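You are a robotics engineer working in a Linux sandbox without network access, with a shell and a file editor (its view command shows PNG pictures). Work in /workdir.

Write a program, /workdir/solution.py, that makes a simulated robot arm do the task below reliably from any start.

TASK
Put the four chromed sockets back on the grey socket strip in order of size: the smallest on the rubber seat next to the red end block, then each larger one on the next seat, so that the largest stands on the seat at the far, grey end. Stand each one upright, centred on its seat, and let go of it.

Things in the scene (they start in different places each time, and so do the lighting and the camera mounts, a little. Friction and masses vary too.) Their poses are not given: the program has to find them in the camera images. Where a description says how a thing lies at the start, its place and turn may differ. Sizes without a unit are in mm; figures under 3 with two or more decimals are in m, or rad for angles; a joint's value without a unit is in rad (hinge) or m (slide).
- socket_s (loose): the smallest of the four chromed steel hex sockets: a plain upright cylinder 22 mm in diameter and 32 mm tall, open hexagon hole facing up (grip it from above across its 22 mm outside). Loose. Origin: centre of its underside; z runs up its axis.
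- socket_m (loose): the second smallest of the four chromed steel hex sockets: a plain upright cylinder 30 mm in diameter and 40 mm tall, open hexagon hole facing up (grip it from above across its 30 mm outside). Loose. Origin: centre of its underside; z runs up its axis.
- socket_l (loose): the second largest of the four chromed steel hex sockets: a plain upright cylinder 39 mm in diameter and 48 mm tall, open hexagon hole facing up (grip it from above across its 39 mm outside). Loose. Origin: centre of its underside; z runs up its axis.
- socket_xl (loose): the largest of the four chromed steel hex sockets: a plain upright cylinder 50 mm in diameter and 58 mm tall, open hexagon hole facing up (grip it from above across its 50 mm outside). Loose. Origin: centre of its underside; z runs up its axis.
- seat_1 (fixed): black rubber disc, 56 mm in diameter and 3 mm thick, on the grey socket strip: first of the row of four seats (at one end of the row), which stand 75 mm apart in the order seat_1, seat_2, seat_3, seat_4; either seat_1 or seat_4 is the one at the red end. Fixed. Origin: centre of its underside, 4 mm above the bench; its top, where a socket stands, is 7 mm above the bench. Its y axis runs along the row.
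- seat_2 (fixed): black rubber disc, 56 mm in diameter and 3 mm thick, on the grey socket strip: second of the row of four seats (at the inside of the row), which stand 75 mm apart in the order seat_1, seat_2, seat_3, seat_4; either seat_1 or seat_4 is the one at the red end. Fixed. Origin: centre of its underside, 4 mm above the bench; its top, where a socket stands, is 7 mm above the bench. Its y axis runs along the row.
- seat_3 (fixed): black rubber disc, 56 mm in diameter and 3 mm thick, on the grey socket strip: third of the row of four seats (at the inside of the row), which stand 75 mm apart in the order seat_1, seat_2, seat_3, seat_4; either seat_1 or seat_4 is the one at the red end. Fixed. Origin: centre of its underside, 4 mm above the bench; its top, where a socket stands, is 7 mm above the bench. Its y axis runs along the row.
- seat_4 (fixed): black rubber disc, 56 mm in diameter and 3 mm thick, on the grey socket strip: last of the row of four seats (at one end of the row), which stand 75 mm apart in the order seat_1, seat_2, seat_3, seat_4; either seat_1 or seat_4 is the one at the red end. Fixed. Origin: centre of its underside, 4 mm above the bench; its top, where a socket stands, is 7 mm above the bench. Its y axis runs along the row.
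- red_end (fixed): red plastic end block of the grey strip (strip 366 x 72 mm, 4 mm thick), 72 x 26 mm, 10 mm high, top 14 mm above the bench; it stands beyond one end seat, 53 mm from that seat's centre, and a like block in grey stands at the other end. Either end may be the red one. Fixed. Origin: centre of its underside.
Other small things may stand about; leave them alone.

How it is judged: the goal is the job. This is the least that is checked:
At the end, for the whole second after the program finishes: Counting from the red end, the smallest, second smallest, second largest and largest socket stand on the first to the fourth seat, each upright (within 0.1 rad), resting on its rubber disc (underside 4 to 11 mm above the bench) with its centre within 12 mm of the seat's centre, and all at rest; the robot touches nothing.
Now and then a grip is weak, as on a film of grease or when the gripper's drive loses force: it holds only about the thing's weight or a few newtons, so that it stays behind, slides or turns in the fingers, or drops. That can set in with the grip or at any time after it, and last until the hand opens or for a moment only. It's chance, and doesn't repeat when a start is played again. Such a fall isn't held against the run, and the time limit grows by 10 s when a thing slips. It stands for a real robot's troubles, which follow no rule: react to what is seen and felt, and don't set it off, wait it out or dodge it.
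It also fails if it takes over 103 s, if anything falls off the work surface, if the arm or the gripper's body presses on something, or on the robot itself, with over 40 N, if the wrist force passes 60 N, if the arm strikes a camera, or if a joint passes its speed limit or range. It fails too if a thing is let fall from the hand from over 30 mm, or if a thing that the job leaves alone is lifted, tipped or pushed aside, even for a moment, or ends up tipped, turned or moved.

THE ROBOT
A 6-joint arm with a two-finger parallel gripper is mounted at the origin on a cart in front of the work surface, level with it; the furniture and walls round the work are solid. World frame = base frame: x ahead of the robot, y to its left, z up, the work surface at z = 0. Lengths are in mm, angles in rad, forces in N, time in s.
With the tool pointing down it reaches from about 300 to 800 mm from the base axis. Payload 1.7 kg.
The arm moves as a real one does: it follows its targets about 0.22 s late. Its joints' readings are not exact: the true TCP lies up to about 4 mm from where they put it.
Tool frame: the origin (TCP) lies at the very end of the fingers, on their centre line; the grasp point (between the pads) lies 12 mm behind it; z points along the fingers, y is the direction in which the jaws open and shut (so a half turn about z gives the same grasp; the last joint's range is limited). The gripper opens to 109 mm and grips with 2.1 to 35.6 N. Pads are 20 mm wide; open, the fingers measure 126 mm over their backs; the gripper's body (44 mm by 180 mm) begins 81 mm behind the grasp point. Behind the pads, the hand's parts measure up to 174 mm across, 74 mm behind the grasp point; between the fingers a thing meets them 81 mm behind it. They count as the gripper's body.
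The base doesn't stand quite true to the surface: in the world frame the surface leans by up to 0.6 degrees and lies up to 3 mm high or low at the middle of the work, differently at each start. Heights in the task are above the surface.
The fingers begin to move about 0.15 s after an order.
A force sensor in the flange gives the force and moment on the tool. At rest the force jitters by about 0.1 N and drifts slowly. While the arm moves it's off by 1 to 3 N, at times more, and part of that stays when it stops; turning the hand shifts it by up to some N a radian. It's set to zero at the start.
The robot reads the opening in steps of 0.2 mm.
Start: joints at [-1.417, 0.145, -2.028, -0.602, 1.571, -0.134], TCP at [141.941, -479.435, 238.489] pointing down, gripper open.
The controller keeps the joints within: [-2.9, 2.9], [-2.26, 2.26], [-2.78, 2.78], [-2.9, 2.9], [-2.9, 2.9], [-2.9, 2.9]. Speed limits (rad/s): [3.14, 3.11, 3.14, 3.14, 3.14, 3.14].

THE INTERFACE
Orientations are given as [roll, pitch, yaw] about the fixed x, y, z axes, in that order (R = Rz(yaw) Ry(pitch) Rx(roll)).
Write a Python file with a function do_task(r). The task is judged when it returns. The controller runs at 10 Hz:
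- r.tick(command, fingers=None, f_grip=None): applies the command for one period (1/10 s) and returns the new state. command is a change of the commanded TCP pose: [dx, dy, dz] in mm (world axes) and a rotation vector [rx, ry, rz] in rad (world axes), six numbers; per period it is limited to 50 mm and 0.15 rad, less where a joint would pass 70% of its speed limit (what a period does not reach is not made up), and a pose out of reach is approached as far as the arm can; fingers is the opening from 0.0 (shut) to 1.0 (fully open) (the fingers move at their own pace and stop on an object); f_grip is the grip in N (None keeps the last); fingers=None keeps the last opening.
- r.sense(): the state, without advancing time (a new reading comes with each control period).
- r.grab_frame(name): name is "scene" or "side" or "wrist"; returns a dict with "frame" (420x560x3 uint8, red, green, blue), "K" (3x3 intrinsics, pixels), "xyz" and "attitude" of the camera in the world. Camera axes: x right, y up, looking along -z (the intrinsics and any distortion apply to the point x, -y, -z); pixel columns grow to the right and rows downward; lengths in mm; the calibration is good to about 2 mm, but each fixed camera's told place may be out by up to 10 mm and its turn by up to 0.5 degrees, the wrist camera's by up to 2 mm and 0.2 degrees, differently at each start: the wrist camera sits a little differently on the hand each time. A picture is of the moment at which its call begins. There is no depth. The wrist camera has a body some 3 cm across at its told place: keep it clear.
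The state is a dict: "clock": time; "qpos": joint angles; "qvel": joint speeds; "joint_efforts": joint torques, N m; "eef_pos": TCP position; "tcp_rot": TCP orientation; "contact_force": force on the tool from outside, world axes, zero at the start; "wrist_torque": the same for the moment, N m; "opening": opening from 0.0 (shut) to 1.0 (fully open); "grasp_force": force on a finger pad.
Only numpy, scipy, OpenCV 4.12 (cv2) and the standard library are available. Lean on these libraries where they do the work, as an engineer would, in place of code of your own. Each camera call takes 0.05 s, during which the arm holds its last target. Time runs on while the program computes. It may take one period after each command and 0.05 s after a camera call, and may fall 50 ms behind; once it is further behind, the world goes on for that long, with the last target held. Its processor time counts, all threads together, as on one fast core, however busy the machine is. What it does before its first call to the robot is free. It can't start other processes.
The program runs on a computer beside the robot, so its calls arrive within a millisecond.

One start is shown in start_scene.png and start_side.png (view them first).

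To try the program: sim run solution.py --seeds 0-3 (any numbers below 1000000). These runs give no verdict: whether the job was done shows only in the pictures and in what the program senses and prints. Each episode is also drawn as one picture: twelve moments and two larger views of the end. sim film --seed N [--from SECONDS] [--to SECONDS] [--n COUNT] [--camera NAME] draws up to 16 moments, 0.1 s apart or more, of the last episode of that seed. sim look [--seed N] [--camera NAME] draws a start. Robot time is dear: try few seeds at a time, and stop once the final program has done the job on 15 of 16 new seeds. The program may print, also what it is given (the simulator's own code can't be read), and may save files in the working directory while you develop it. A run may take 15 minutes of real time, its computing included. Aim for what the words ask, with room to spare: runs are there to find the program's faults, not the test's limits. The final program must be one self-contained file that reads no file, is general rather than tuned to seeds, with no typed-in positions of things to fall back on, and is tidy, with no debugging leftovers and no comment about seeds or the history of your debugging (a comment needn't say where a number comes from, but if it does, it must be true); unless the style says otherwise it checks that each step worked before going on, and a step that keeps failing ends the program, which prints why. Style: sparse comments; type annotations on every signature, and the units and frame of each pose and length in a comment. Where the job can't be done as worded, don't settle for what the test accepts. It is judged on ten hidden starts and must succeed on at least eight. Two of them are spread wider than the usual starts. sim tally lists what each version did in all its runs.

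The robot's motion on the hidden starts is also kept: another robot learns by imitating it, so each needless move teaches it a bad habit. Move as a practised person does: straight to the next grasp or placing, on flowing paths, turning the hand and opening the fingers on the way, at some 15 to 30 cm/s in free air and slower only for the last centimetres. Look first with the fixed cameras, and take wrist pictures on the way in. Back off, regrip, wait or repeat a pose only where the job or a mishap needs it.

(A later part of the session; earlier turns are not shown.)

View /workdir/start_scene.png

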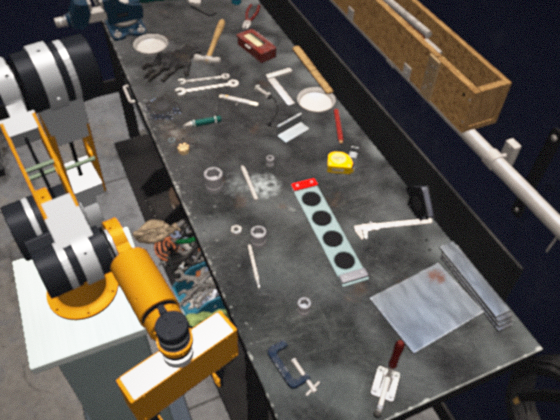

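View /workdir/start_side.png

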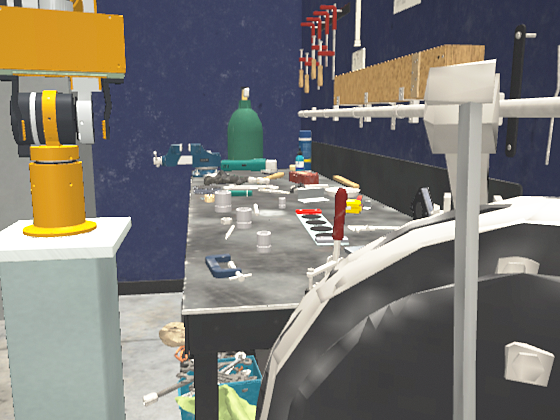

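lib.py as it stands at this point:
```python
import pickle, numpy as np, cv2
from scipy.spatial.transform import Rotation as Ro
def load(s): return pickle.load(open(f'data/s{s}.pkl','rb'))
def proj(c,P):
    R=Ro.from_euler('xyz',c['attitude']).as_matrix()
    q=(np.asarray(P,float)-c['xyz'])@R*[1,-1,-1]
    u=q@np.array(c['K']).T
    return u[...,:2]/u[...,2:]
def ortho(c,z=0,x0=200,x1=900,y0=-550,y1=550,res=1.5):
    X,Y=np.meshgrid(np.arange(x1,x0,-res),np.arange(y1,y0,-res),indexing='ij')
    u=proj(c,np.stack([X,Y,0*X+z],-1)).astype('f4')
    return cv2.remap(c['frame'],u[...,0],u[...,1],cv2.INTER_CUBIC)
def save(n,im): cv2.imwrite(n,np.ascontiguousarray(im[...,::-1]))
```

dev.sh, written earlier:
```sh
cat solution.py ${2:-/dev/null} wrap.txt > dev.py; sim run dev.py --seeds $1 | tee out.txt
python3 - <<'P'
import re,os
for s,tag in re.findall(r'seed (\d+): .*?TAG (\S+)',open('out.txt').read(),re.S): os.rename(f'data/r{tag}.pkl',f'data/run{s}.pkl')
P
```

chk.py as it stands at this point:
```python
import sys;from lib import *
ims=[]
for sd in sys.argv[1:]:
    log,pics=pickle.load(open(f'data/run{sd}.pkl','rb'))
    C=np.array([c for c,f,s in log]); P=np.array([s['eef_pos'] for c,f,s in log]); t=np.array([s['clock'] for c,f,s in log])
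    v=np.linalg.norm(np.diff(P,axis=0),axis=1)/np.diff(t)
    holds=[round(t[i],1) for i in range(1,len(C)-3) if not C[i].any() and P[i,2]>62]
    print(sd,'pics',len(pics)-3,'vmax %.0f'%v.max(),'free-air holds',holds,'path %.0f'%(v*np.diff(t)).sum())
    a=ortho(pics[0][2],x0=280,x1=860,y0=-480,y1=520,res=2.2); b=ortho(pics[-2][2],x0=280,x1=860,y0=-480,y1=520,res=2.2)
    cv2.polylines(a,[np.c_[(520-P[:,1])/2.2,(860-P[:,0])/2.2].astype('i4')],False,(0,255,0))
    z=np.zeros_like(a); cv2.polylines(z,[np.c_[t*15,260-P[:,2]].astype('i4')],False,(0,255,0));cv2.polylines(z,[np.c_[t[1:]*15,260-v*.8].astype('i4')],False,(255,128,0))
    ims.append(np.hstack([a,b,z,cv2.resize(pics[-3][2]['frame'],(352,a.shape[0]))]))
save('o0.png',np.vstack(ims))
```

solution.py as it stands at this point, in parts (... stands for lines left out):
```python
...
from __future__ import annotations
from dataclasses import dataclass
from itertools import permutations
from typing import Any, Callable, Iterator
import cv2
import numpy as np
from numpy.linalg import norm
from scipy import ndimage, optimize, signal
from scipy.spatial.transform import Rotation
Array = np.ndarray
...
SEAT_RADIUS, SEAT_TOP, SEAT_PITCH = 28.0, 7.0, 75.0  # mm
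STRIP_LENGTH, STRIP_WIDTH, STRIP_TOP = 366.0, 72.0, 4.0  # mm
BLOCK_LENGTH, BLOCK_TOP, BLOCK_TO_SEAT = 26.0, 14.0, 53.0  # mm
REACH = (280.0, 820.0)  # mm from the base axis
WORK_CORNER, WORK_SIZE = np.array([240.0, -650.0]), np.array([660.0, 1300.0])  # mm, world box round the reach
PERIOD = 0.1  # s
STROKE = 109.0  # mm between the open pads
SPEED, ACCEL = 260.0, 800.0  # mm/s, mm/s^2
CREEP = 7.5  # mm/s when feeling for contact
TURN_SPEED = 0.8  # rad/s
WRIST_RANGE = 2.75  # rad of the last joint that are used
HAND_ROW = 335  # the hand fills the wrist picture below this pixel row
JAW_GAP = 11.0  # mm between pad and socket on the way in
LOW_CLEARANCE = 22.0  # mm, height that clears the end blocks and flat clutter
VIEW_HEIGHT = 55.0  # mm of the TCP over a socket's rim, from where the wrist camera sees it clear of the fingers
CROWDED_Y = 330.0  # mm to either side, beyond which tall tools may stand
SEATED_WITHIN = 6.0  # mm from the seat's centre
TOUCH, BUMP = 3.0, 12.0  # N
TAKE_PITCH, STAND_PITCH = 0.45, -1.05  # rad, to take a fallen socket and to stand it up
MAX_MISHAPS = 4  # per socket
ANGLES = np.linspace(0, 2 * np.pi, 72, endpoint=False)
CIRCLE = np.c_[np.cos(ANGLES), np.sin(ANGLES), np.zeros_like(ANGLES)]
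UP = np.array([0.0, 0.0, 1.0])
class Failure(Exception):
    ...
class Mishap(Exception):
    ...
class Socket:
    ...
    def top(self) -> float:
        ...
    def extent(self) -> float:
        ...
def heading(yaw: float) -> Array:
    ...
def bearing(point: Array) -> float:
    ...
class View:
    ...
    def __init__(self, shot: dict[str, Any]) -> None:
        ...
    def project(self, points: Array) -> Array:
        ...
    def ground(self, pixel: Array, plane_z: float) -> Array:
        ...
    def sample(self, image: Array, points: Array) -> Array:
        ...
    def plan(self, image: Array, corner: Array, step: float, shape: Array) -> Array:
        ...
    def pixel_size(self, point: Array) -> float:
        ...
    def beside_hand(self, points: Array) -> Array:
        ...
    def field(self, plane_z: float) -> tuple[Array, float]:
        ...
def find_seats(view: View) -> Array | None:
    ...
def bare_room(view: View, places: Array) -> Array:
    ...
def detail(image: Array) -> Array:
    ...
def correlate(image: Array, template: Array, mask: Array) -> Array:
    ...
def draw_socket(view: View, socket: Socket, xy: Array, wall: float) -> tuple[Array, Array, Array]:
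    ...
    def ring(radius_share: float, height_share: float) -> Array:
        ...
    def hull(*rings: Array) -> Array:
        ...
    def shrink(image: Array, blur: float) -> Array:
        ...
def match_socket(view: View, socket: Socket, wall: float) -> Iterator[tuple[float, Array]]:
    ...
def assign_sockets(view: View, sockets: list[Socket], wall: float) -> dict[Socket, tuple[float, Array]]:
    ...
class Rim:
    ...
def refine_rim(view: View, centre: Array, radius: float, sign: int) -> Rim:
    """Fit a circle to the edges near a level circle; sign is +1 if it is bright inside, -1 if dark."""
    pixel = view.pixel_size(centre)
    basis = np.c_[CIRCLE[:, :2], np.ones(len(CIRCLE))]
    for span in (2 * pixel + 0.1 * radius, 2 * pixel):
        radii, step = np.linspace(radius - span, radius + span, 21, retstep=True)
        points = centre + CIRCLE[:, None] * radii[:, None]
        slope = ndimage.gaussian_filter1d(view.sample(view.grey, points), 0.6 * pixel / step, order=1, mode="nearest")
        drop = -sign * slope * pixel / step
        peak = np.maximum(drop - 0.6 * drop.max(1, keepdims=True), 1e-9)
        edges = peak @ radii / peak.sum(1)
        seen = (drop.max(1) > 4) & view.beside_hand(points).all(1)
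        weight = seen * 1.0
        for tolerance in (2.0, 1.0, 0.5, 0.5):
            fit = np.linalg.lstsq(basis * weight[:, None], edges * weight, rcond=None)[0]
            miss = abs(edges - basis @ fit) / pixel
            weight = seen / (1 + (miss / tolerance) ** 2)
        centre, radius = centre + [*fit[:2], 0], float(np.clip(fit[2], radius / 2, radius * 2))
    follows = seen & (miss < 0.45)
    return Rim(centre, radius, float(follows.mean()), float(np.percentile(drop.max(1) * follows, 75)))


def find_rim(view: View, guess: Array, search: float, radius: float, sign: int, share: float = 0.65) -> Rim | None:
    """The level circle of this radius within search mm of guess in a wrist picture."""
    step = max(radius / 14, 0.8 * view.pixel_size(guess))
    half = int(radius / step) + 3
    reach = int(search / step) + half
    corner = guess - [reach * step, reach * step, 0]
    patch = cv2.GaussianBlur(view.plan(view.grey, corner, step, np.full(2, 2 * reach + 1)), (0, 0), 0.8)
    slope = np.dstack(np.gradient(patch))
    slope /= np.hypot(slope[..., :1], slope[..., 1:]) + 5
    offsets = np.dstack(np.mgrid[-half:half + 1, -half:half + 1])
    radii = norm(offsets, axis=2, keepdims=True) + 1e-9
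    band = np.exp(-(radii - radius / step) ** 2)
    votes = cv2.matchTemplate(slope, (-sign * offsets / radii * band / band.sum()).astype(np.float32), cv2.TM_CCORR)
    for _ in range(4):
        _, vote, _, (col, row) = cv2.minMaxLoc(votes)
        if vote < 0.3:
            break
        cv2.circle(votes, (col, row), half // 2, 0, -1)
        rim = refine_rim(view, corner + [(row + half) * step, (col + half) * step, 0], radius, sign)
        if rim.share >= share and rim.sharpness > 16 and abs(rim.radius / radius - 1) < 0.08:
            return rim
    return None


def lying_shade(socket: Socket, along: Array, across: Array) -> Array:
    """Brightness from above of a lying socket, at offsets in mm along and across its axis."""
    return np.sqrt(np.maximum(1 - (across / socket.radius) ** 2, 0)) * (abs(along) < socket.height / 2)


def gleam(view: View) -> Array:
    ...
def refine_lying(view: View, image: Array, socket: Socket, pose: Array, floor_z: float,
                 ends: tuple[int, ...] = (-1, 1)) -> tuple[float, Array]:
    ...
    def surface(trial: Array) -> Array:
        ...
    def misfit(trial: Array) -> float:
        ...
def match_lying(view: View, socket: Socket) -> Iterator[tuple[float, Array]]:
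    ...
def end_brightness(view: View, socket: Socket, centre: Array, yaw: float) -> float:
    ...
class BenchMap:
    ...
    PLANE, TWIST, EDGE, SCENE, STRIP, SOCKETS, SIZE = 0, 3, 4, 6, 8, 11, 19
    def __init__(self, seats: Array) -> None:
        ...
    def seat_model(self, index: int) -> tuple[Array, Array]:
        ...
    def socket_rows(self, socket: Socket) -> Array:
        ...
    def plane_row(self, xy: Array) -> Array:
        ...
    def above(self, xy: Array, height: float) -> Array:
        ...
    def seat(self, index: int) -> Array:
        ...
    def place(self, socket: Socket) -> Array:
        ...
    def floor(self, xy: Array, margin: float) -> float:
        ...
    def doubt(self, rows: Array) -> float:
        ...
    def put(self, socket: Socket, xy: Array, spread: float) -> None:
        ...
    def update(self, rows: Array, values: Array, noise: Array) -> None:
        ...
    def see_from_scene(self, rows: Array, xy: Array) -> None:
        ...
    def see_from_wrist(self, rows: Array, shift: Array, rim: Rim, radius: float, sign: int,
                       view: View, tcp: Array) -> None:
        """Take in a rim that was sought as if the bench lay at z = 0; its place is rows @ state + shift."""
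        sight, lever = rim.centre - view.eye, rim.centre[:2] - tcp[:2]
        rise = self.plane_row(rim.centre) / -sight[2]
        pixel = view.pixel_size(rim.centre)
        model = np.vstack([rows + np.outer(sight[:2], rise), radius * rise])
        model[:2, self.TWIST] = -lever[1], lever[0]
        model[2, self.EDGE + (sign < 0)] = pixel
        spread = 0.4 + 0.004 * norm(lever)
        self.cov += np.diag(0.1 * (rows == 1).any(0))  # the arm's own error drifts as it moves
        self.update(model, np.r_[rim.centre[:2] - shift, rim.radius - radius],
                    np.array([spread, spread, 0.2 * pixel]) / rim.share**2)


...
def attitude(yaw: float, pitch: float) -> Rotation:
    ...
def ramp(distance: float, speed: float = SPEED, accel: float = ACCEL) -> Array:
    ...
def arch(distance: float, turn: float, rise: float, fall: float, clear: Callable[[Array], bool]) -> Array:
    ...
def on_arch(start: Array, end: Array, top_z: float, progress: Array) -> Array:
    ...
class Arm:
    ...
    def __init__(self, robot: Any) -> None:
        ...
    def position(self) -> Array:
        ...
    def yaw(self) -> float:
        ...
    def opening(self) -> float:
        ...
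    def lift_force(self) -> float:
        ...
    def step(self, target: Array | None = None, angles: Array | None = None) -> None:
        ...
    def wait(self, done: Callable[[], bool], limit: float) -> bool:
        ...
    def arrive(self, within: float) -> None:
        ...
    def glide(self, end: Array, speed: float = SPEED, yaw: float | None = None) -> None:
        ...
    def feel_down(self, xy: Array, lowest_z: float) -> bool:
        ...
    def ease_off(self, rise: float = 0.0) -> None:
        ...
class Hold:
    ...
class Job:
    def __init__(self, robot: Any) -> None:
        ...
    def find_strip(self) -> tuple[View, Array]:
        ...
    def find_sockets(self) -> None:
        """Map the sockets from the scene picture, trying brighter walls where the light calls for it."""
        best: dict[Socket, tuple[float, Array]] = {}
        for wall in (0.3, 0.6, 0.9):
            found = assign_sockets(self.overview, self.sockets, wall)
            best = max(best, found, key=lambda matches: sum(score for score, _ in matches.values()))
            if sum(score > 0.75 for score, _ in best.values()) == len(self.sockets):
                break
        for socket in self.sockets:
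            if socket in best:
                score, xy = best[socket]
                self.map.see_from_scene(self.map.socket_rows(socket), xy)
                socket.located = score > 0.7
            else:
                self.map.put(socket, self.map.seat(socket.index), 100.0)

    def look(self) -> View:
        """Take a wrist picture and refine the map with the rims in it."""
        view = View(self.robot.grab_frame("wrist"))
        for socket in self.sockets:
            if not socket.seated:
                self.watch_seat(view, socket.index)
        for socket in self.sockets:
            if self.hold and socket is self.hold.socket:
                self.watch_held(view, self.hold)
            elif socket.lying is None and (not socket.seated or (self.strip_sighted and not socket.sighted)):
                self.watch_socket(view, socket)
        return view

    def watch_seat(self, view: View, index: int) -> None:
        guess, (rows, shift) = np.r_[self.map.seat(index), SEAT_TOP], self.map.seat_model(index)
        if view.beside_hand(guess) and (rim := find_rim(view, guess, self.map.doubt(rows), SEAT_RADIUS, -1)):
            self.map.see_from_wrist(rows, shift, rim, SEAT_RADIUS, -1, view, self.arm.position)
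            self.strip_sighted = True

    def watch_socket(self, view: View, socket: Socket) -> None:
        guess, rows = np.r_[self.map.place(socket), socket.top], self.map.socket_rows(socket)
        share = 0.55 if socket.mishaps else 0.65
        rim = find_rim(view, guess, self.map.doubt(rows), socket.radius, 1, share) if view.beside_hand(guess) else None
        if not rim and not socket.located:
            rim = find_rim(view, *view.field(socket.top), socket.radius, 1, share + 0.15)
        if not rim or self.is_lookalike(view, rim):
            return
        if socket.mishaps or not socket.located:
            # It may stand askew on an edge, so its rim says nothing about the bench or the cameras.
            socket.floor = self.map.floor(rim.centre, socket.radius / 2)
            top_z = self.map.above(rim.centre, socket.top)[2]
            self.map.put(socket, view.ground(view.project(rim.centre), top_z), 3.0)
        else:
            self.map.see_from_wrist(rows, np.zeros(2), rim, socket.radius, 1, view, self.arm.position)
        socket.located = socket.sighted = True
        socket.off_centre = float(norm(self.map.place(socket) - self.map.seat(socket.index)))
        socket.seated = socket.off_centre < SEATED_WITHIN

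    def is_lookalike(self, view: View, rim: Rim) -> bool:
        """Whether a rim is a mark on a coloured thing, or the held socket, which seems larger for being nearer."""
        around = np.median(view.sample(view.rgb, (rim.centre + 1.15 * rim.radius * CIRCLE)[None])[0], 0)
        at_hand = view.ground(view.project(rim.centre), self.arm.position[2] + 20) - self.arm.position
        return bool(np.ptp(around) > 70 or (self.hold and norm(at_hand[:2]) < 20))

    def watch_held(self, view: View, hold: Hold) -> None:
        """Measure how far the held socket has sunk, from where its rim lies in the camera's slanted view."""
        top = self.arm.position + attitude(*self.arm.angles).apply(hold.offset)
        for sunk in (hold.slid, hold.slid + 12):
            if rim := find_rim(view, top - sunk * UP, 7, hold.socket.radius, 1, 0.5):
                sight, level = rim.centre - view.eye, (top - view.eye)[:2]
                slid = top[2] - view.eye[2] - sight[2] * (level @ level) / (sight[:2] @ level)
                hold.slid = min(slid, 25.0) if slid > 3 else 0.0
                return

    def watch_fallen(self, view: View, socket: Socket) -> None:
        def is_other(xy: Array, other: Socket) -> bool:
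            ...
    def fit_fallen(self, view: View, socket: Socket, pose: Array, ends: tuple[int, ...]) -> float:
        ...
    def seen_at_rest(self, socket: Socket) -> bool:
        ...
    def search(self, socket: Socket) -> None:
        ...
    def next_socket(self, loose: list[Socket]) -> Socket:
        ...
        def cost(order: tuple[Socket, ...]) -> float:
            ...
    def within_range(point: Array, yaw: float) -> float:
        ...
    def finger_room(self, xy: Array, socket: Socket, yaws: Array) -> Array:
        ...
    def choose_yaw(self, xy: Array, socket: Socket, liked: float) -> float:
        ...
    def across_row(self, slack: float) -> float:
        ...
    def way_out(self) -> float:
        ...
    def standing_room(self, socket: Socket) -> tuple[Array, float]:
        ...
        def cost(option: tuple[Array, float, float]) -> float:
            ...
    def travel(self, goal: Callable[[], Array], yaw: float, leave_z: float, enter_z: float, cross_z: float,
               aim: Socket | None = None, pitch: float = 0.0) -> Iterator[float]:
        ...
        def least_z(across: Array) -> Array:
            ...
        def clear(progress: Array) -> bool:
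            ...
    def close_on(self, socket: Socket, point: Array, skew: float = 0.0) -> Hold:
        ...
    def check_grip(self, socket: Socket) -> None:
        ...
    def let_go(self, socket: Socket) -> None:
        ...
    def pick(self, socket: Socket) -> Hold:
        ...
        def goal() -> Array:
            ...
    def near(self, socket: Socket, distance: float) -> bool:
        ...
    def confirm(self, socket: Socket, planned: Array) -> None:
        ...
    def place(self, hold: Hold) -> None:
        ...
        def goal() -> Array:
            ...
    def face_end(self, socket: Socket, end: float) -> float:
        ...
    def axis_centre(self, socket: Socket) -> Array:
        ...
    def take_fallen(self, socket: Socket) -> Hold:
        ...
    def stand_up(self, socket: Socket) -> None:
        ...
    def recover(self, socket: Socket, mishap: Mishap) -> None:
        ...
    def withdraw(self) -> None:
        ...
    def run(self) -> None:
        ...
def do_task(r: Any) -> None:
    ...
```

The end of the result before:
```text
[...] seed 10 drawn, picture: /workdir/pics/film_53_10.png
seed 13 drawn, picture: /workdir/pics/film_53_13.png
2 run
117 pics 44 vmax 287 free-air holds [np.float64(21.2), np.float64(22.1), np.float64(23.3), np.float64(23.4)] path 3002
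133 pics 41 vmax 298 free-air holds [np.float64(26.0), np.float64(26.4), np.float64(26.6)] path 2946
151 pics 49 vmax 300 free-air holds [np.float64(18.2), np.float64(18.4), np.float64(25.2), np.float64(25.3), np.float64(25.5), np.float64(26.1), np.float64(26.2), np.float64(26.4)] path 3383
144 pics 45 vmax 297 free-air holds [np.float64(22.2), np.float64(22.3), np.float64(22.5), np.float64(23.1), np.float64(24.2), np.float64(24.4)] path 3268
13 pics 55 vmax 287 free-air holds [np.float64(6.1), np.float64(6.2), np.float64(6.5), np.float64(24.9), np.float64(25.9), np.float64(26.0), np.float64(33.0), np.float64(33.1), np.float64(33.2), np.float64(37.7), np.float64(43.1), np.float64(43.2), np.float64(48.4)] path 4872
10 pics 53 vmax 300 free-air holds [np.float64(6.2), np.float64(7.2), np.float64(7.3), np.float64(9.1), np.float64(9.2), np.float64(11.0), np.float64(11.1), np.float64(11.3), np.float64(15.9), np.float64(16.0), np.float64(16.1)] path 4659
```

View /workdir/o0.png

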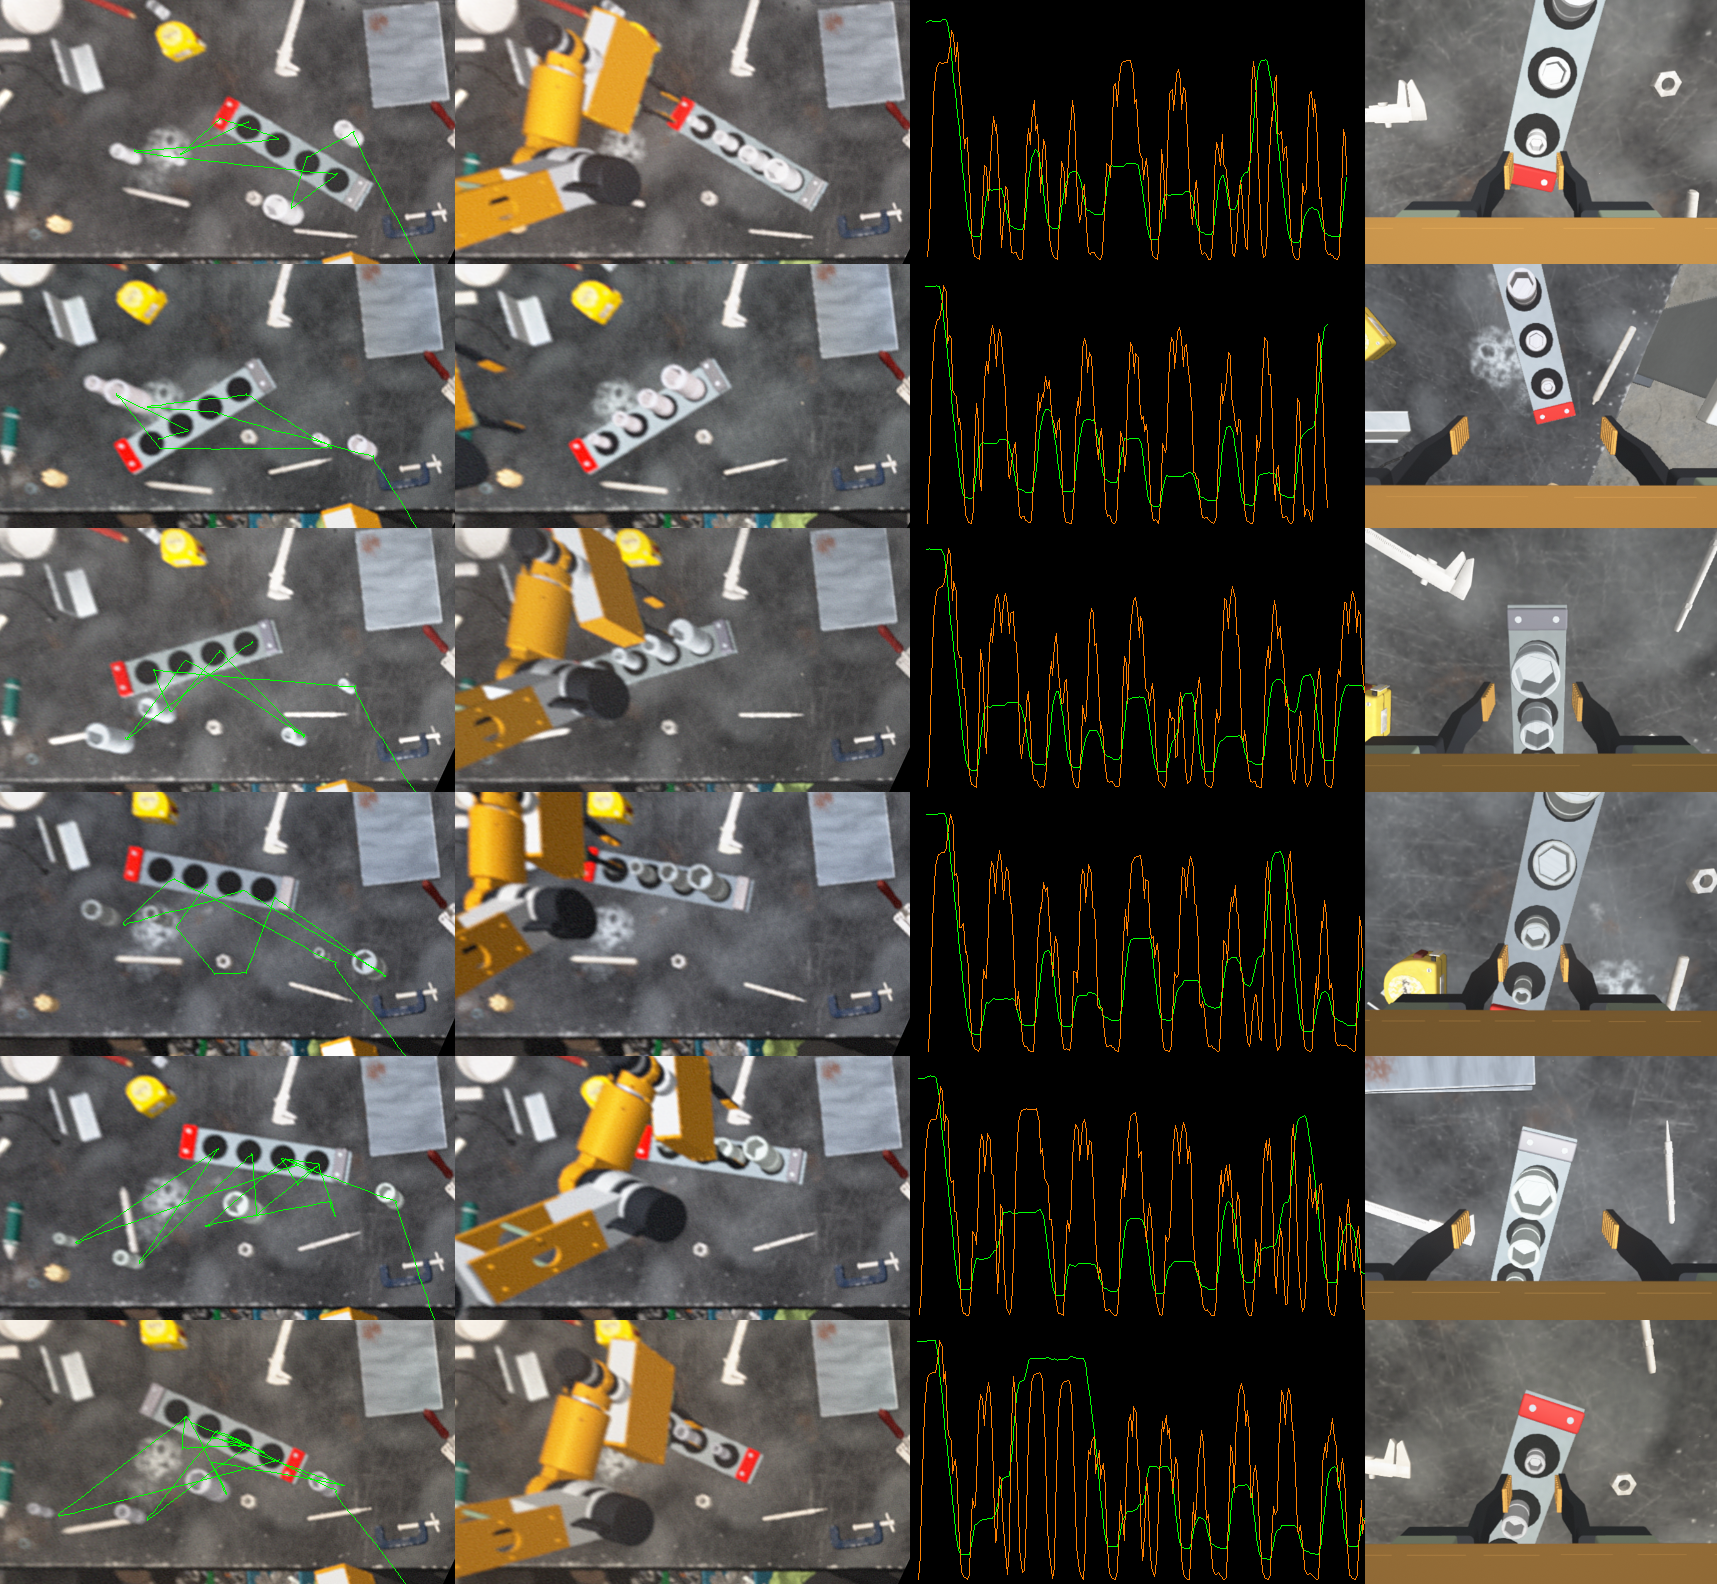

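```bash
cd /workdir; python3 - <<'E'
from solution import *
import solution,pickle
from lib import save
SS=[Socket(0, "socket_s", 11.0, 32.0, 17.0, 12.0), Socket(1, "socket_m", 15.0, 40.0, 19.0, 12.0),Socket(2, "socket_l", 19.5, 48.0, 24.0, 14.0), Socket(3, "socket_xl", 25.0, 58.0, 32.0, 17.0)]
ims=[]
for sd,k,fl,t0 in ((117,0,0,0),(144,1,0,0),(151,3,0,20),(133,0,7,24)):
    log,pics=pickle.load(open(f'data/run{sd}.pkl','rb')); s=SS[k]
    v=View({**pics[0][2],'frame':np.mean([p[2]['frame'] for p in pics[:2]],0)})
    for w in (.3,.6,.9): print(sd,w,[(q.index,round(a,2),b.round().tolist()) for q,(a,b) in assign_sockets(v,SS,w).items()],[(round(a,2),b.round().tolist()) for a,b in match_socket(v,s,w)])
    g=[st['eef_pos'] for c,f,st in log if abs(st['opening']*109-2*s.radius)<2 and st['grasp_force']>5]; g=np.r_[g[-1 if fl else 0][:2],s.height+fl]; print(g)
    m=0
    for n,i,d in pics:
        v=View(d)
        if n=='wrist' and v.beside_hand(g) and log[i-1][2]['clock']>t0:
            r=refine_rim(v,g,s.radius,1); a=find_rim(v,g,15,s.radius,1,.3); b=find_rim(v,*v.field(s.height),s.radius,1,.6)
            f=lambda r:'%.2f/%.2f/%d(%d,%d)'%(r.share,r.radius/s.radius,r.sharpness,*r.centre[:2]) if r else None
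            print('  %.1f'%log[i-1][2]['clock'],f(r),f(a),f(b),v.project(g).round())
            if m<9:
                u=v.project(g).astype(int); im=np.pad(d['frame'],((100,100),(100,100),(0,0)))[u[1]:u[1]+200,u[0]:u[0]+200].copy(); cv2.putText(im,'%d %.1f'%(sd,log[i-1][2]['clock']),(0,195),0,.5,(255,255,0)); ims.append(im); m+=1
    while len(ims)%9: ims.append(ims[0]*0)
save('o0.png',np.vstack([np.hstack(ims[i:i+9]) for i in range(0,len(ims),9)]))
E
```

View /workdir/o0.png

```text
117 0.3 [(2, 0.72, [556.0, -261.0]), (1, 0.66, [511.0, 223.0]), (3, 0.64, [391.0, -125.0])] []
117 0.6 [(2, 0.81, [556.0, -261.0]), (3, 0.72, [389.0, -124.0]), (1, 0.71, [511.0, 223.0])] []
117 0.9 [(2, 0.79, [557.0, -259.0]), (1, 0.77, [513.0, 226.0]), (3, 0.72, [390.0, -121.0])] []
[519.61193019 122.57722763  32.        ]
  14.7 0.76/0.98/42(519,122) 0.76/0.98/42(519,122) 0.78/0.98/42(519,122) [269. 255.]
  15.0 0.26/1.04/17(518,121) 0.74/0.97/41(520,123) 0.74/0.97/40(520,123) [254. 183.]
  15.3 0.81/0.96/53(520,123) 0.79/0.96/53(520,123) 0.79/0.96/53(520,123) [237.  95.]
  16.8 0.67/0.95/58(521,123) 0.64/0.95/58(521,123) 0.65/0.95/58(521,123) [226.  57.]
  17.3 0.68/0.98/46(520,122) 0.68/0.98/46(520,122) 0.68/0.98/46(520,122) [260. 152.]
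  17.9 0.14/1.71/0(511,120) None None [328. 319.]
  23.3 0.74/0.98/45(518,120) 0.75/0.98/45(518,120) 0.74/0.98/45(518,120) [370. 249.]
  23.4 0.74/1.00/47(518,120) 0.72/0.99/47(518,120) 0.72/0.99/47(518,120) [368. 248.]
  23.6 0.79/0.98/46(518,120) 0.74/0.98/46(518,120) 0.76/0.98/46(518,120) [367. 247.]
  23.9 0.65/0.98/48(518,120) 0.68/0.98/48(518,120) 0.68/0.98/48(518,120) [360. 244.]
  24.3 0.89/1.00/51(519,122) 0.89/1.00/51(519,122) 0.89/1.00/51(519,122) [321. 229.]
  24.6 0.75/0.98/43(519,122) 0.75/0.98/43(519,122) 0.76/0.98/44(519,122) [280. 222.]
  26.2 0.43/1.04/20(519,121) 0.79/1.06/36(521,129) 0.79/1.06/36(521,129) [270. 258.]
  26.6 0.14/0.94/0(519,122) None None [326. 299.]
144 0.3 [(3, 0.89, [469.0, -308.0]), (2, 0.87, [581.0, 273.0]), (0, 0.85, [495.0, -200.0]), (1, 0.7, [477.0, -0.0])] [(0.7, [477.0, -0.0]), (0.63, [579.0, 153.0])]
144 0.6 [(3, 0.81, [469.0, -308.0]), (2, 0.74, [581.0, 273.0]), (0, 0.66, [495.0, -200.0]), (1, 0.65, [477.0, -0.0])] [(0.65, [477.0, -0.0])]
144 0.9 [] []
[562.45801362 131.55492331  40.        ]
  6.8 0.44/1.05/24(562,129) 0.71/1.00/41(562,128) 0.71/1.00/40(562,128) [426. 293.]
  8.5 0.54/0.99/25(562,128) 0.71/0.98/43(562,128) 0.71/0.98/43(562,128) [461. 248.]
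  8.8 0.69/0.99/44(563,128) 0.67/0.99/44(563,128) 0.67/0.99/44(563,128) [413. 195.]
  9.0 0.74/0.97/42(563,129) 0.69/0.97/42(563,129) 0.68/0.97/42(563,129) [361. 133.]
  9.3 0.74/0.97/34(564,129) 0.65/0.97/29(564,129) 0.68/0.97/29(564,129) [319.  74.]
  10.9 0.53/1.00/45(564,130) 0.36/0.96/26(564,130) None [292.  20.]
  11.5 0.58/0.97/33(563,129) 0.61/0.97/33(563,129) 0.61/0.97/33(563,129) [319. 171.]
  11.9 0.26/1.02/15(562,128) None None [347. 322.]
  24.2 0.68/1.00/41(561,131) 0.68/1.00/41(561,131) 0.71/1.00/41(561,131) [171. 267.]
  24.4 0.69/1.00/41(561,131) 0.69/1.00/41(561,131) None [171. 266.]
  24.5 0.62/1.01/41(561,131) 0.65/1.00/40(561,131) None [170. 266.]
  24.9 0.49/0.99/41(561,131) 0.49/0.99/41(561,131) None [178. 263.]
  25.2 0.47/0.99/40(562,130) 0.49/0.99/40(562,130) None [210. 251.]
  25.6 0.40/1.00/11(563,130) None None [254. 238.]
  26.9 0.81/1.03/37(561,132) 0.82/1.03/37(561,132) 0.81/1.03/37(561,132) [266. 271.]
  27.3 0.10/0.99/0(563,132) None None [286. 261.]
  27.6 0.24/0.82/0(561,129) None None [359. 309.]
  30.2 0.33/0.58/10(561,124) None 0.99/1.03/56(656,63) [398. 329.]
  30.2 0.28/0.66/6(561,126) None 0.97/1.03/56(656,63) [396. 327.]
151 0.3 [(1, 0.7, [396.0, -141.0]), (3, 0.68, [390.0, 248.0]), (2, 0.67, [451.0, 151.0]), (0, 0.66, [506.0, -251.0])] [(0.68, [390.0, 248.0])]
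151 0.6 [(0, 0.79, [506.0, -251.0]), (1, 0.71, [394.0, -140.0]), (3, 0.71, [390.0, 248.0]), (2, 0.68, [451.0, 151.0])] [(0.71, [390.0, 248.0])]
151 0.9 [(0, 0.75, [506.0, -251.0]), (1, 0.71, [396.0, -139.0]), (3, 0.62, [390.0, 248.0])] [(0.62, [390.0, 248.0])]
[396.91939954 243.19959638  58.        ]
  24.5 0.19/0.78/0(401,238) None None [348. 332.]
  24.8 0.74/0.94/53(397,240) 0.40/1.00/38(395,239) None [311. 285.]
  25.0 0.64/0.96/63(396,240) 0.65/0.96/64(396,240) 0.64/0.96/63(396,240) [283. 251.]
  25.2 0.62/0.96/62(396,240) 0.62/0.96/63(396,240) 0.62/0.96/63(396,240) [273. 249.]
  25.3 0.60/0.96/57(396,240) 0.58/0.96/56(396,240) None [268. 252.]
  25.5 0.67/0.96/61(396,240) 0.65/0.96/61(396,240) 0.65/0.96/61(396,240) [267. 252.]
  26.2 0.69/0.96/65(396,241) 0.71/0.96/65(396,241) 0.72/0.96/65(396,241) [267. 232.]
  26.4 0.71/0.96/63(396,241) 0.68/0.96/62(396,241) 0.69/0.96/62(396,241) [266. 232.]
  26.5 0.72/0.96/63(396,241) 0.72/0.96/63(396,241) 0.74/0.96/63(396,241) [267. 232.]
  26.9 0.71/0.96/64(396,241) 0.72/0.96/64(396,241) 0.69/0.96/64(396,241) [272. 230.]
  28.4 0.47/1.08/31(393,247) 0.68/1.07/52(393,249) 0.68/1.06/51(393,249) [263. 269.]
  29.0 0.04/1.04/0(398,245) None None [304. 323.]
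133 0.3 [(3, 0.79, [556.0, 209.0]), (2, 0.74, [449.0, -292.0]), (1, 0.68, [582.0, 277.0]), (0, 0.68, [466.0, -198.0])] [(0.68, [466.0, -198.0])]
133 0.6 [(0, 0.82, [467.0, -195.0]), (3, 0.82, [556.0, 209.0]), (2, 0.78, [450.0, -289.0]), (1, 0.61, [582.0, 277.0])] [(0.82, [467.0, -195.0])]
133 0.9 [(0, 0.84, [467.0, -195.0]), (2, 0.76, [450.0, -289.0]), (3, 0.69, [556.0, 209.0])] [(0.84, [467.0, -195.0])]
[456.15904538 169.63064223  39.        ]
  26.1 0.57/0.99/40(454,167) 0.53/0.98/32(454,167) None [293. 328.]
  26.4 0.83/0.98/37(454,167) 0.82/0.98/34(454,167) 0.82/1.01/34(452,172) [293. 321.]
  26.6 0.85/0.98/43(454,167) 0.85/0.98/45(454,167) 0.85/1.01/45(452,171) [294. 320.]
  27.7 0.92/1.00/80(455,168) 0.90/1.00/79(455,168) 0.92/1.03/80(454,170) [292. 198.]
  27.8 0.86/1.00/81(455,168) 0.86/1.00/80(455,168) 0.86/1.02/80(454,170) [290. 197.]
  27.8 0.96/1.00/80(455,168) 0.96/1.00/80(455,168) 0.96/1.03/80(454,170) [290. 197.]
```

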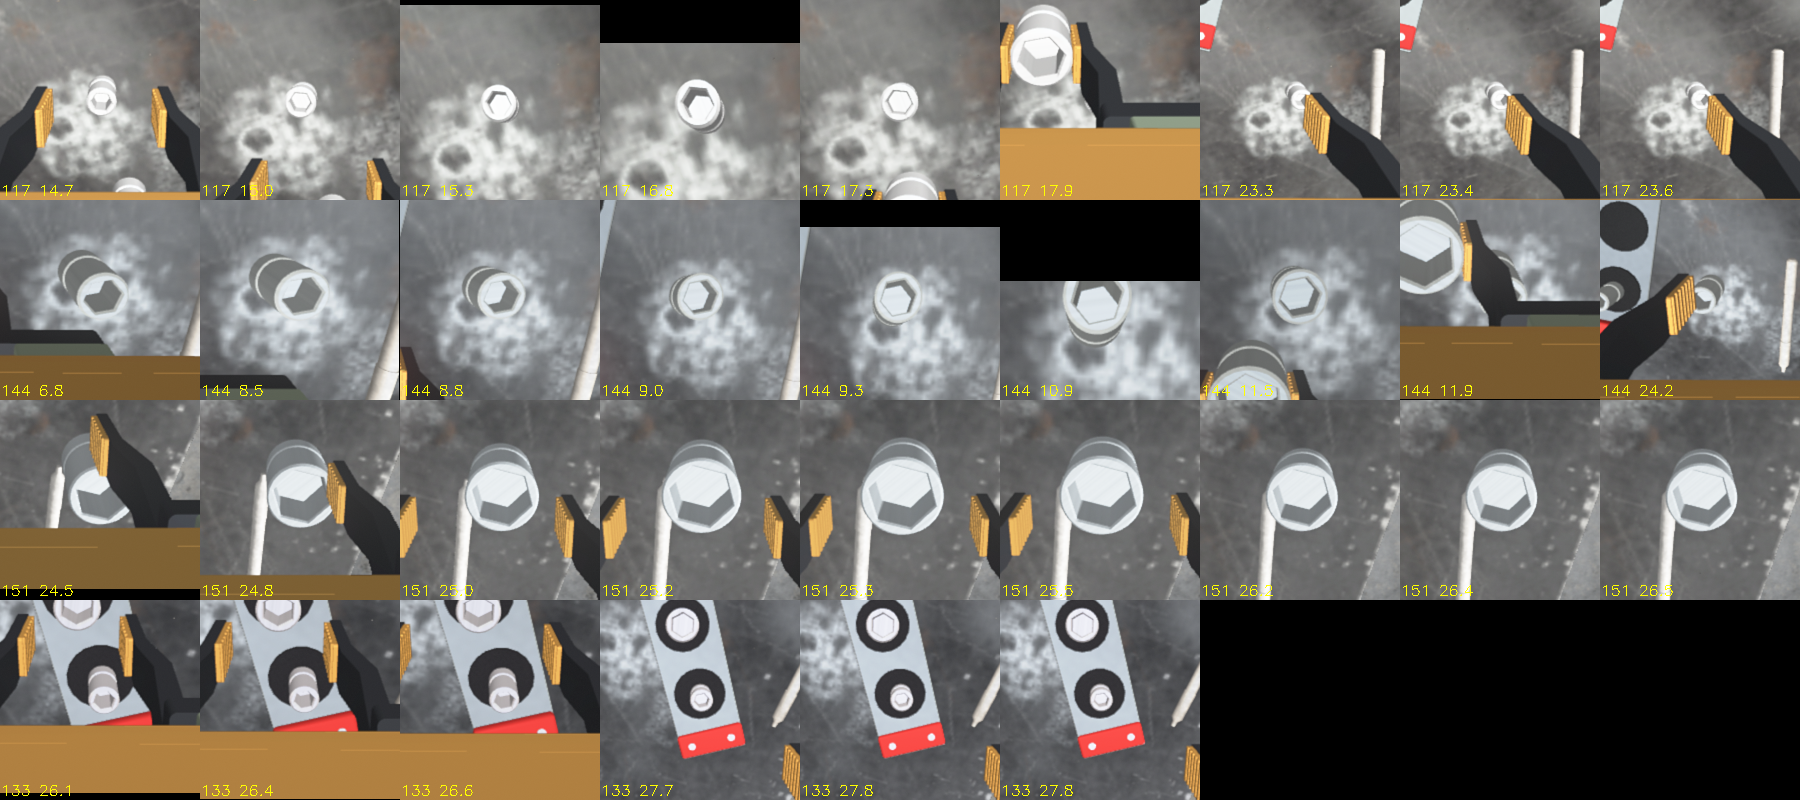

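```bash
cd /workdir; python3 - <<'E'
s=open('solution.py').read()
def rep(a,b):
    global s
    assert s.count(a)==1,(s.count(a),a); s=s.replace(a,b)
rep('''    for span in (2 * pixel + 0.1 * radius, 2 * pixel):
''','''    slack = max(0.45 * pixel, 0.03 * radius)  # mm; a chamfer shows as the edge or not, depending on the light
    for span in (2 * pixel + 0.1 * radius, 2 * pixel + slack):
''')
rep("for tolerance in (2.0, 1.0, 0.5, 0.5):","for tolerance in (4, 2, 1, 1):")
rep("miss = abs(edges - basis @ fit) / pixel","miss = abs(edges - basis @ fit) / slack")
rep("(miss < 0.45)","(miss < 1)")
rep("0.2 * pixel]) / rim.share**2","0.2 * pixel + 0.3 * (sign > 0)]) / rim.share**2")
rep("score > 0.7\n","score > 0.74\n")
rep('''        share = 0.55 if socket.mishaps else 0.65
        rim = find_rim(view, guess, self.map.doubt(rows), socket.radius, 1, share) if view.beside_hand(guess) else None
        if not rim and not socket.located:
            rim = find_rim(view, *view.field(socket.top), socket.radius, 1, share + 0.15)
        if not rim or self.is_lookalike(view, rim):
            return
''','''        searches = [(guess, self.map.doubt(rows), 0.58)] if view.beside_hand(guess) else []
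        if not socket.located:
            searches.append((*view.field(socket.top), 0.66))
        rims = (rim for centre, width, share in searches for rim in find_rims(view, centre, width, socket.radius, 1, share))
        rim = next((rim for rim in rims if not self.is_lookalike(view, rim, socket)), None)
        if not rim:
            return
''')
a=s.index("    def is_lookalike"); b=s.index("    def watch_held")
s=s[:a]+'''    def is_lookalike(self, view: View, rim: Rim, socket: Socket) -> bool:
        """Whether a rim belongs to a coloured thing or to another socket, be that held or on the bench."""
        around = np.median(view.sample(view.rgb, (rim.centre + 1.15 * rim.radius * CIRCLE)[None])[0], 0)
        at_hand = view.ground(view.project(rim.centre), self.arm.position[2] + 20) - self.arm.position
        taken = any(norm(rim.centre[:2] - self.map.place(other)) < other.radius for other in self.sockets
                    if other is not socket and other.sighted and not self.holds(other))
        return bool(np.ptp(around) > 70 or taken or (self.hold and norm(at_hand[:2]) < 20))

    def holds(self, socket: Socket) -> bool:
        return self.hold is not None and self.hold.socket is socket

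'''+s[b:]
rep("            if self.hold and socket is self.hold.socket:","            if self.holds(socket):")
rep('''def find_rim(view: View, guess: Array, search: float, radius: float, sign: int, share: float = 0.65) -> Rim | None:
    """The level circle of this radius within search mm of guess in a wrist picture."""''','''def find_rims(view: View, guess: Array, search: float, radius: float, sign: int, share: float) -> Iterator[Rim]:
    """Sharp level circles of this radius within search mm of guess in a wrist picture, likeliest first."""''')
rep('''            return rim
    return None
''','''            yield rim
''')
rep('''        if view.beside_hand(guess) and (rim := find_rim(view, guess, self.map.doubt(rows), SEAT_RADIUS, -1)):
''','''        rims = find_rims(view, guess, self.map.doubt(rows), SEAT_RADIUS, -1, 0.65)
        if view.beside_hand(guess) and (rim := next(rims, None)):
''')
rep("rim := find_rim(view, top - sunk * UP, 7, hold.socket.radius, 1, 0.5):","rim := next(find_rims(view, top - sunk * UP, 7, hold.socket.radius, 1, 0.5), None):")
rep("        rims = (rim for centre, width, share in searches for rim in","        rims = (rim for centre, width, share in searches\n                for rim in")
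open('solution.py','w').write(s)
E
cat > fp3.py <<'E'
from solution import *
import pickle
from lib import save
from multiprocessing import Pool
SS=[Socket(0, "socket_s", 11.0, 32.0, 17.0, 12.0), Socket(1, "socket_m", 15.0, 40.0, 19.0, 12.0),Socket(2, "socket_l", 19.5, 48.0, 24.0, 14.0), Socket(3, "socket_xl", 25.0, 58.0, 32.0, 17.0)]
def one(sd):
    log,pics=pickle.load(open(f'data/run{sd}.pkl','rb')); bad=[]; txt=''
    for s in SS:
        G=[(i,st['eef_pos']) for i,(c,f,st) in enumerate(log) if abs(st['opening']*109-2*s.radius)<2 and st['grasp_force']>5]
        a,b=G[0],G[-1]; pre=[];post=[]
        for n,i,d in pics:
            if n!='wrist': continue
            v=View(d); tcp=log[i-1][2]["eef_pos"]
            if i<a[0] and norm(tcp[:2]-a[1][:2])<30: pre.append(max([r.share for r in find_rims(v,np.r_[a[1][:2],s.height],12,s.radius,1,.3)]+[0]))
            if i>b[0] and norm(tcp[:2]-b[1][:2])<30: post.append(max([r.share for r in find_rims(v,np.r_[b[1][:2],s.height+7],12,s.radius,1,.3)]+[0]))
            for r in find_rims(v,*v.field(s.height),s.radius,1,.58):
                ar=np.median(v.sample(v.rgb, (r.centre + 1.15 * r.radius * CIRCLE)[None])[0], 0)
                if np.ptp(ar)>70 or norm((v.ground(v.project(r.centre),tcp[2]+20)-tcp)[:2])<20 or min(norm(r.centre[:2]-g[1][:2]) for g in(a,b))<9: continue
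                u=v.project(r.centre).astype(int); im=np.pad(d['frame'],((70,70),(70,70),(0,0)))[u[1]:u[1]+140,u[0]:u[0]+140].copy()
                cv2.circle(im,(70,70),1,(255,0,0),-1);cv2.putText(im,'%d %d %.2f %d'%(sd,s.index,r.share,r.sharpness),(0,135),0,.45,(255,255,0)); bad.append(im)
        txt+=' | %s ; %s'%(' '.join('%.2f'%x for x in pre[:3]),' '.join('%.2f'%x for x in post[:2]))
    print(sd,txt); return bad
ims=sum(Pool(4).map(one,[0,1,2,3,5,6,7,8,20,21,22,23,24,25,117,133,144,151]),[])
while len(ims)%12 or not ims: ims.append(np.zeros((140,140,3),'u1'))
save('o0.png',np.vstack([np.hstack(ims[i:i+12]) for i in range(0,len(ims),12)]))
E
python3 fp3.py
```

View /workdir/o0.png

```text
5  | 1.00 ; 0.58 | 1.00 ; 1.00 1.00 | 1.00 ;  | 1.00 ; 0.92 0.90
6  | 1.00 ; 0.99 1.00 |  ; 1.00 1.00 | 1.00 ; 0.46 | 0.94 1.00 ; 0.97 0.97
22  | 1.00 ; 1.00 0.99 | 0.51 1.00 ; 0.99 1.00 | 1.00 ; 0.96 0.90 |  ; 0.92
23  | 0.78 ; 0.62 0.65 | 0.82 ; 0.69 |  ; 0.86 0.88 |  ; 0.96
7  |  ; 1.00 | 1.00 ; 1.00 1.00 | 1.00 ; 0.97 0.92 | 1.00 ; 0.83 0.72
8  | 0.86 ; 1.00 1.00 | 1.00 ; 1.00 | 1.00 ; 1.00 1.00 | 1.00 ; 0.99
20  | 0.85 ;  | 0.96 0.96 0.96 ; 0.94 | 0.97 0.97 0.97 ; 0.90 0.89 | 0.97 0.99 0.99 ; 0.97
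21  |  ; 1.00 1.00 | 1.00 ; 0.92 |  ; 0.99 0.99 |  ; 0.96
0  | 1.00 ;  | 1.00 ; 0.40 | 1.00 ; 0.85 0.85 | 1.00 ; 0.94 0.85
1  | 1.00 ; 1.00 |  ; 0.89 0.94 | 1.00 ; 0.81 0.94 | 0.93 ; 0.96 0.94
117  | 0.76 0.76 ; 0.97 0.94 | 1.00 ; 0.90 0.96 | 1.00 ; 0.88 0.92 | 0.94 ; 0.94
133  | 0.97 ; 0.97 0.94 | 0.96 ; 0.83 0.88 | 0.97 ; 0.93 0.93 | 1.00 ; 0.99
2  |  ; 1.00 0.97 | 1.00 ; 0.58 | 0.92 ; 0.85 0.76 | 1.00 ; 0.81
3  | 0.90 ; 1.00 1.00 | 1.00 ; 0.90 0.92 | 0.94 ; 0.56 0.68 | 1.00 ; 
24  | 0.56 ; 1.00 | 1.00 ; 1.00 |  ; 1.00 1.00 | 1.00 ; 0.99 0.89
25  |  ; 0.97 0.92 | 0.85 ; 0.86 0.38 |  ; 0.90 0.86 | 0.99 ; 0.96
144  | 1.00 ; 1.00 | 0.00 ; 1.00 1.00 | 0.99 ; 0.97 | 1.00 ; 0.94
151  | 0.78 ; 0.83 0.88 | 0.81 ; 0.82 | 0.89 ; 0.88 0.46 | 0.96 0.99 0.99 ; 0.94 0.97
```

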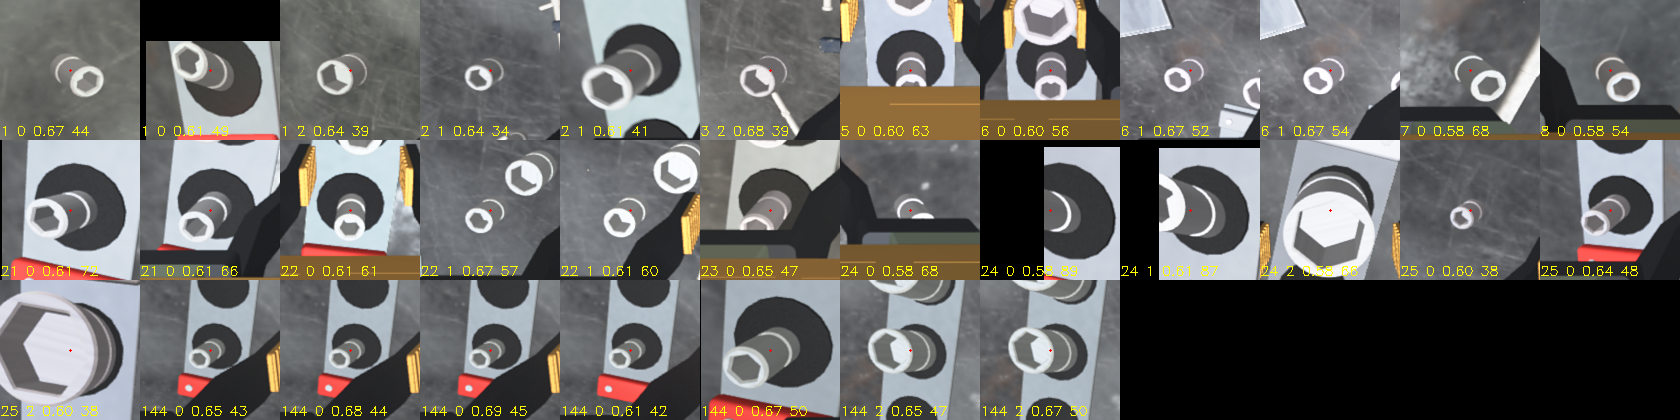

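```bash
cd /workdir; python3 - <<'E'
s=open('solution.py').read()
def rep(a,b):
    global s
    assert s.count(a)==1,(s.count(a),a); s=s.replace(a,b)
a=s.index("        searches = [(guess"); b=s.index("        if not rim:\n            return\n        if socket.mishaps")
s=s[:a]+'''        areas = [(guess, self.map.doubt(rows))] if view.beside_hand(guess) else []
        if not socket.located:
            areas.append(view.field(socket.top))
        rim = best_rim(rim for area in areas for rim in find_rims(view, *area, socket.radius, 1)
                       if not self.is_lookalike(view, rim, socket))
'''+s[b:]
rep('''sign: int, share: float) -> Iterator[Rim]:
    """Sharp level circles of this radius within search mm of guess in a wrist picture, likeliest first."""''','''sign: int, share: float = 0.72) -> Iterator[Rim]:
    """Sharp level circles of this radius within search mm of guess in a wrist picture."""''')
rep('''def lying_shade''','''def best_rim(rims: Iterator[Rim]) -> Rim | None:
    return max(rims, key=lambda rim: rim.share, default=None)


def lying_shade''')
rep('''        rims = find_rims(view, guess, self.map.doubt(rows), SEAT_RADIUS, -1, 0.65)
        if view.beside_hand(guess) and (rim := next(rims, None)):
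''','''        if view.beside_hand(guess) and (rim := best_rim(find_rims(view, guess, self.map.doubt(rows), SEAT_RADIUS, -1))):
''')
rep("next(find_rims(view, top - sunk * UP, 7, hold.socket.radius, 1, 0.5), None)","best_rim(find_rims(view, top - sunk * UP, 7, hold.socket.radius, 1, 0.6))")
open('solution.py','w').write(s)
E
awk 'length>120{print FNR": "length}' solution.py; python3 -m pyflakes solution.py 2>&1 | head; bash dev.sh 144,151; bash dev.sh 11 drop2.txt
```

```text
seed 144: ran (28.15 s, 0.9 s of it while the program computed)
  peaks (forces smoothed over 0.04 s; joint_speed as a share of its limit): {'wrist_N': 9.58, 'joint_speed': 0.23}
  printed:
    all four sockets seen on their seats, mm off centre: [1.1, 0.7, 1.1, 0.4]
    TAG 107.126
seed 151: ran (30.58 s, 0.93 s of it while the program computed)
  peaks (forces smoothed over 0.04 s; joint_speed as a share of its limit): {'wrist_N': 20.53, 'joint_speed': 0.22}
  printed:
    all four sockets seen on their seats, mm off centre: [0.5, 0.2, 0.4, 0.0]
    TAG 105.871
seed 144 drawn, picture: /workdir/pics/film_55_144.png
seed 151 drawn, picture: /workdir/pics/film_55_151.png
2 run
seed 11: ran (72.45 s, 1.7 s of it while the program computed)
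  peaks (forces smoothed over 0.04 s; joint_speed as a share of its limit): {'wrist_N': 10.78, 'joint_speed': 0.39}
  printed:
    socket_l: it slipped from the fingers
    DROP 3 0.56 t 27.8 [574. -18. 100.]
    socket_xl: it slipped from the fingers
    all four sockets seen on their seats, mm off centre: [2.3, 1.0, 1.6, 3.1]
    TAG 78.529
seed 11 drawn, picture: /workdir/pics/film_56_11.png
1 run
```

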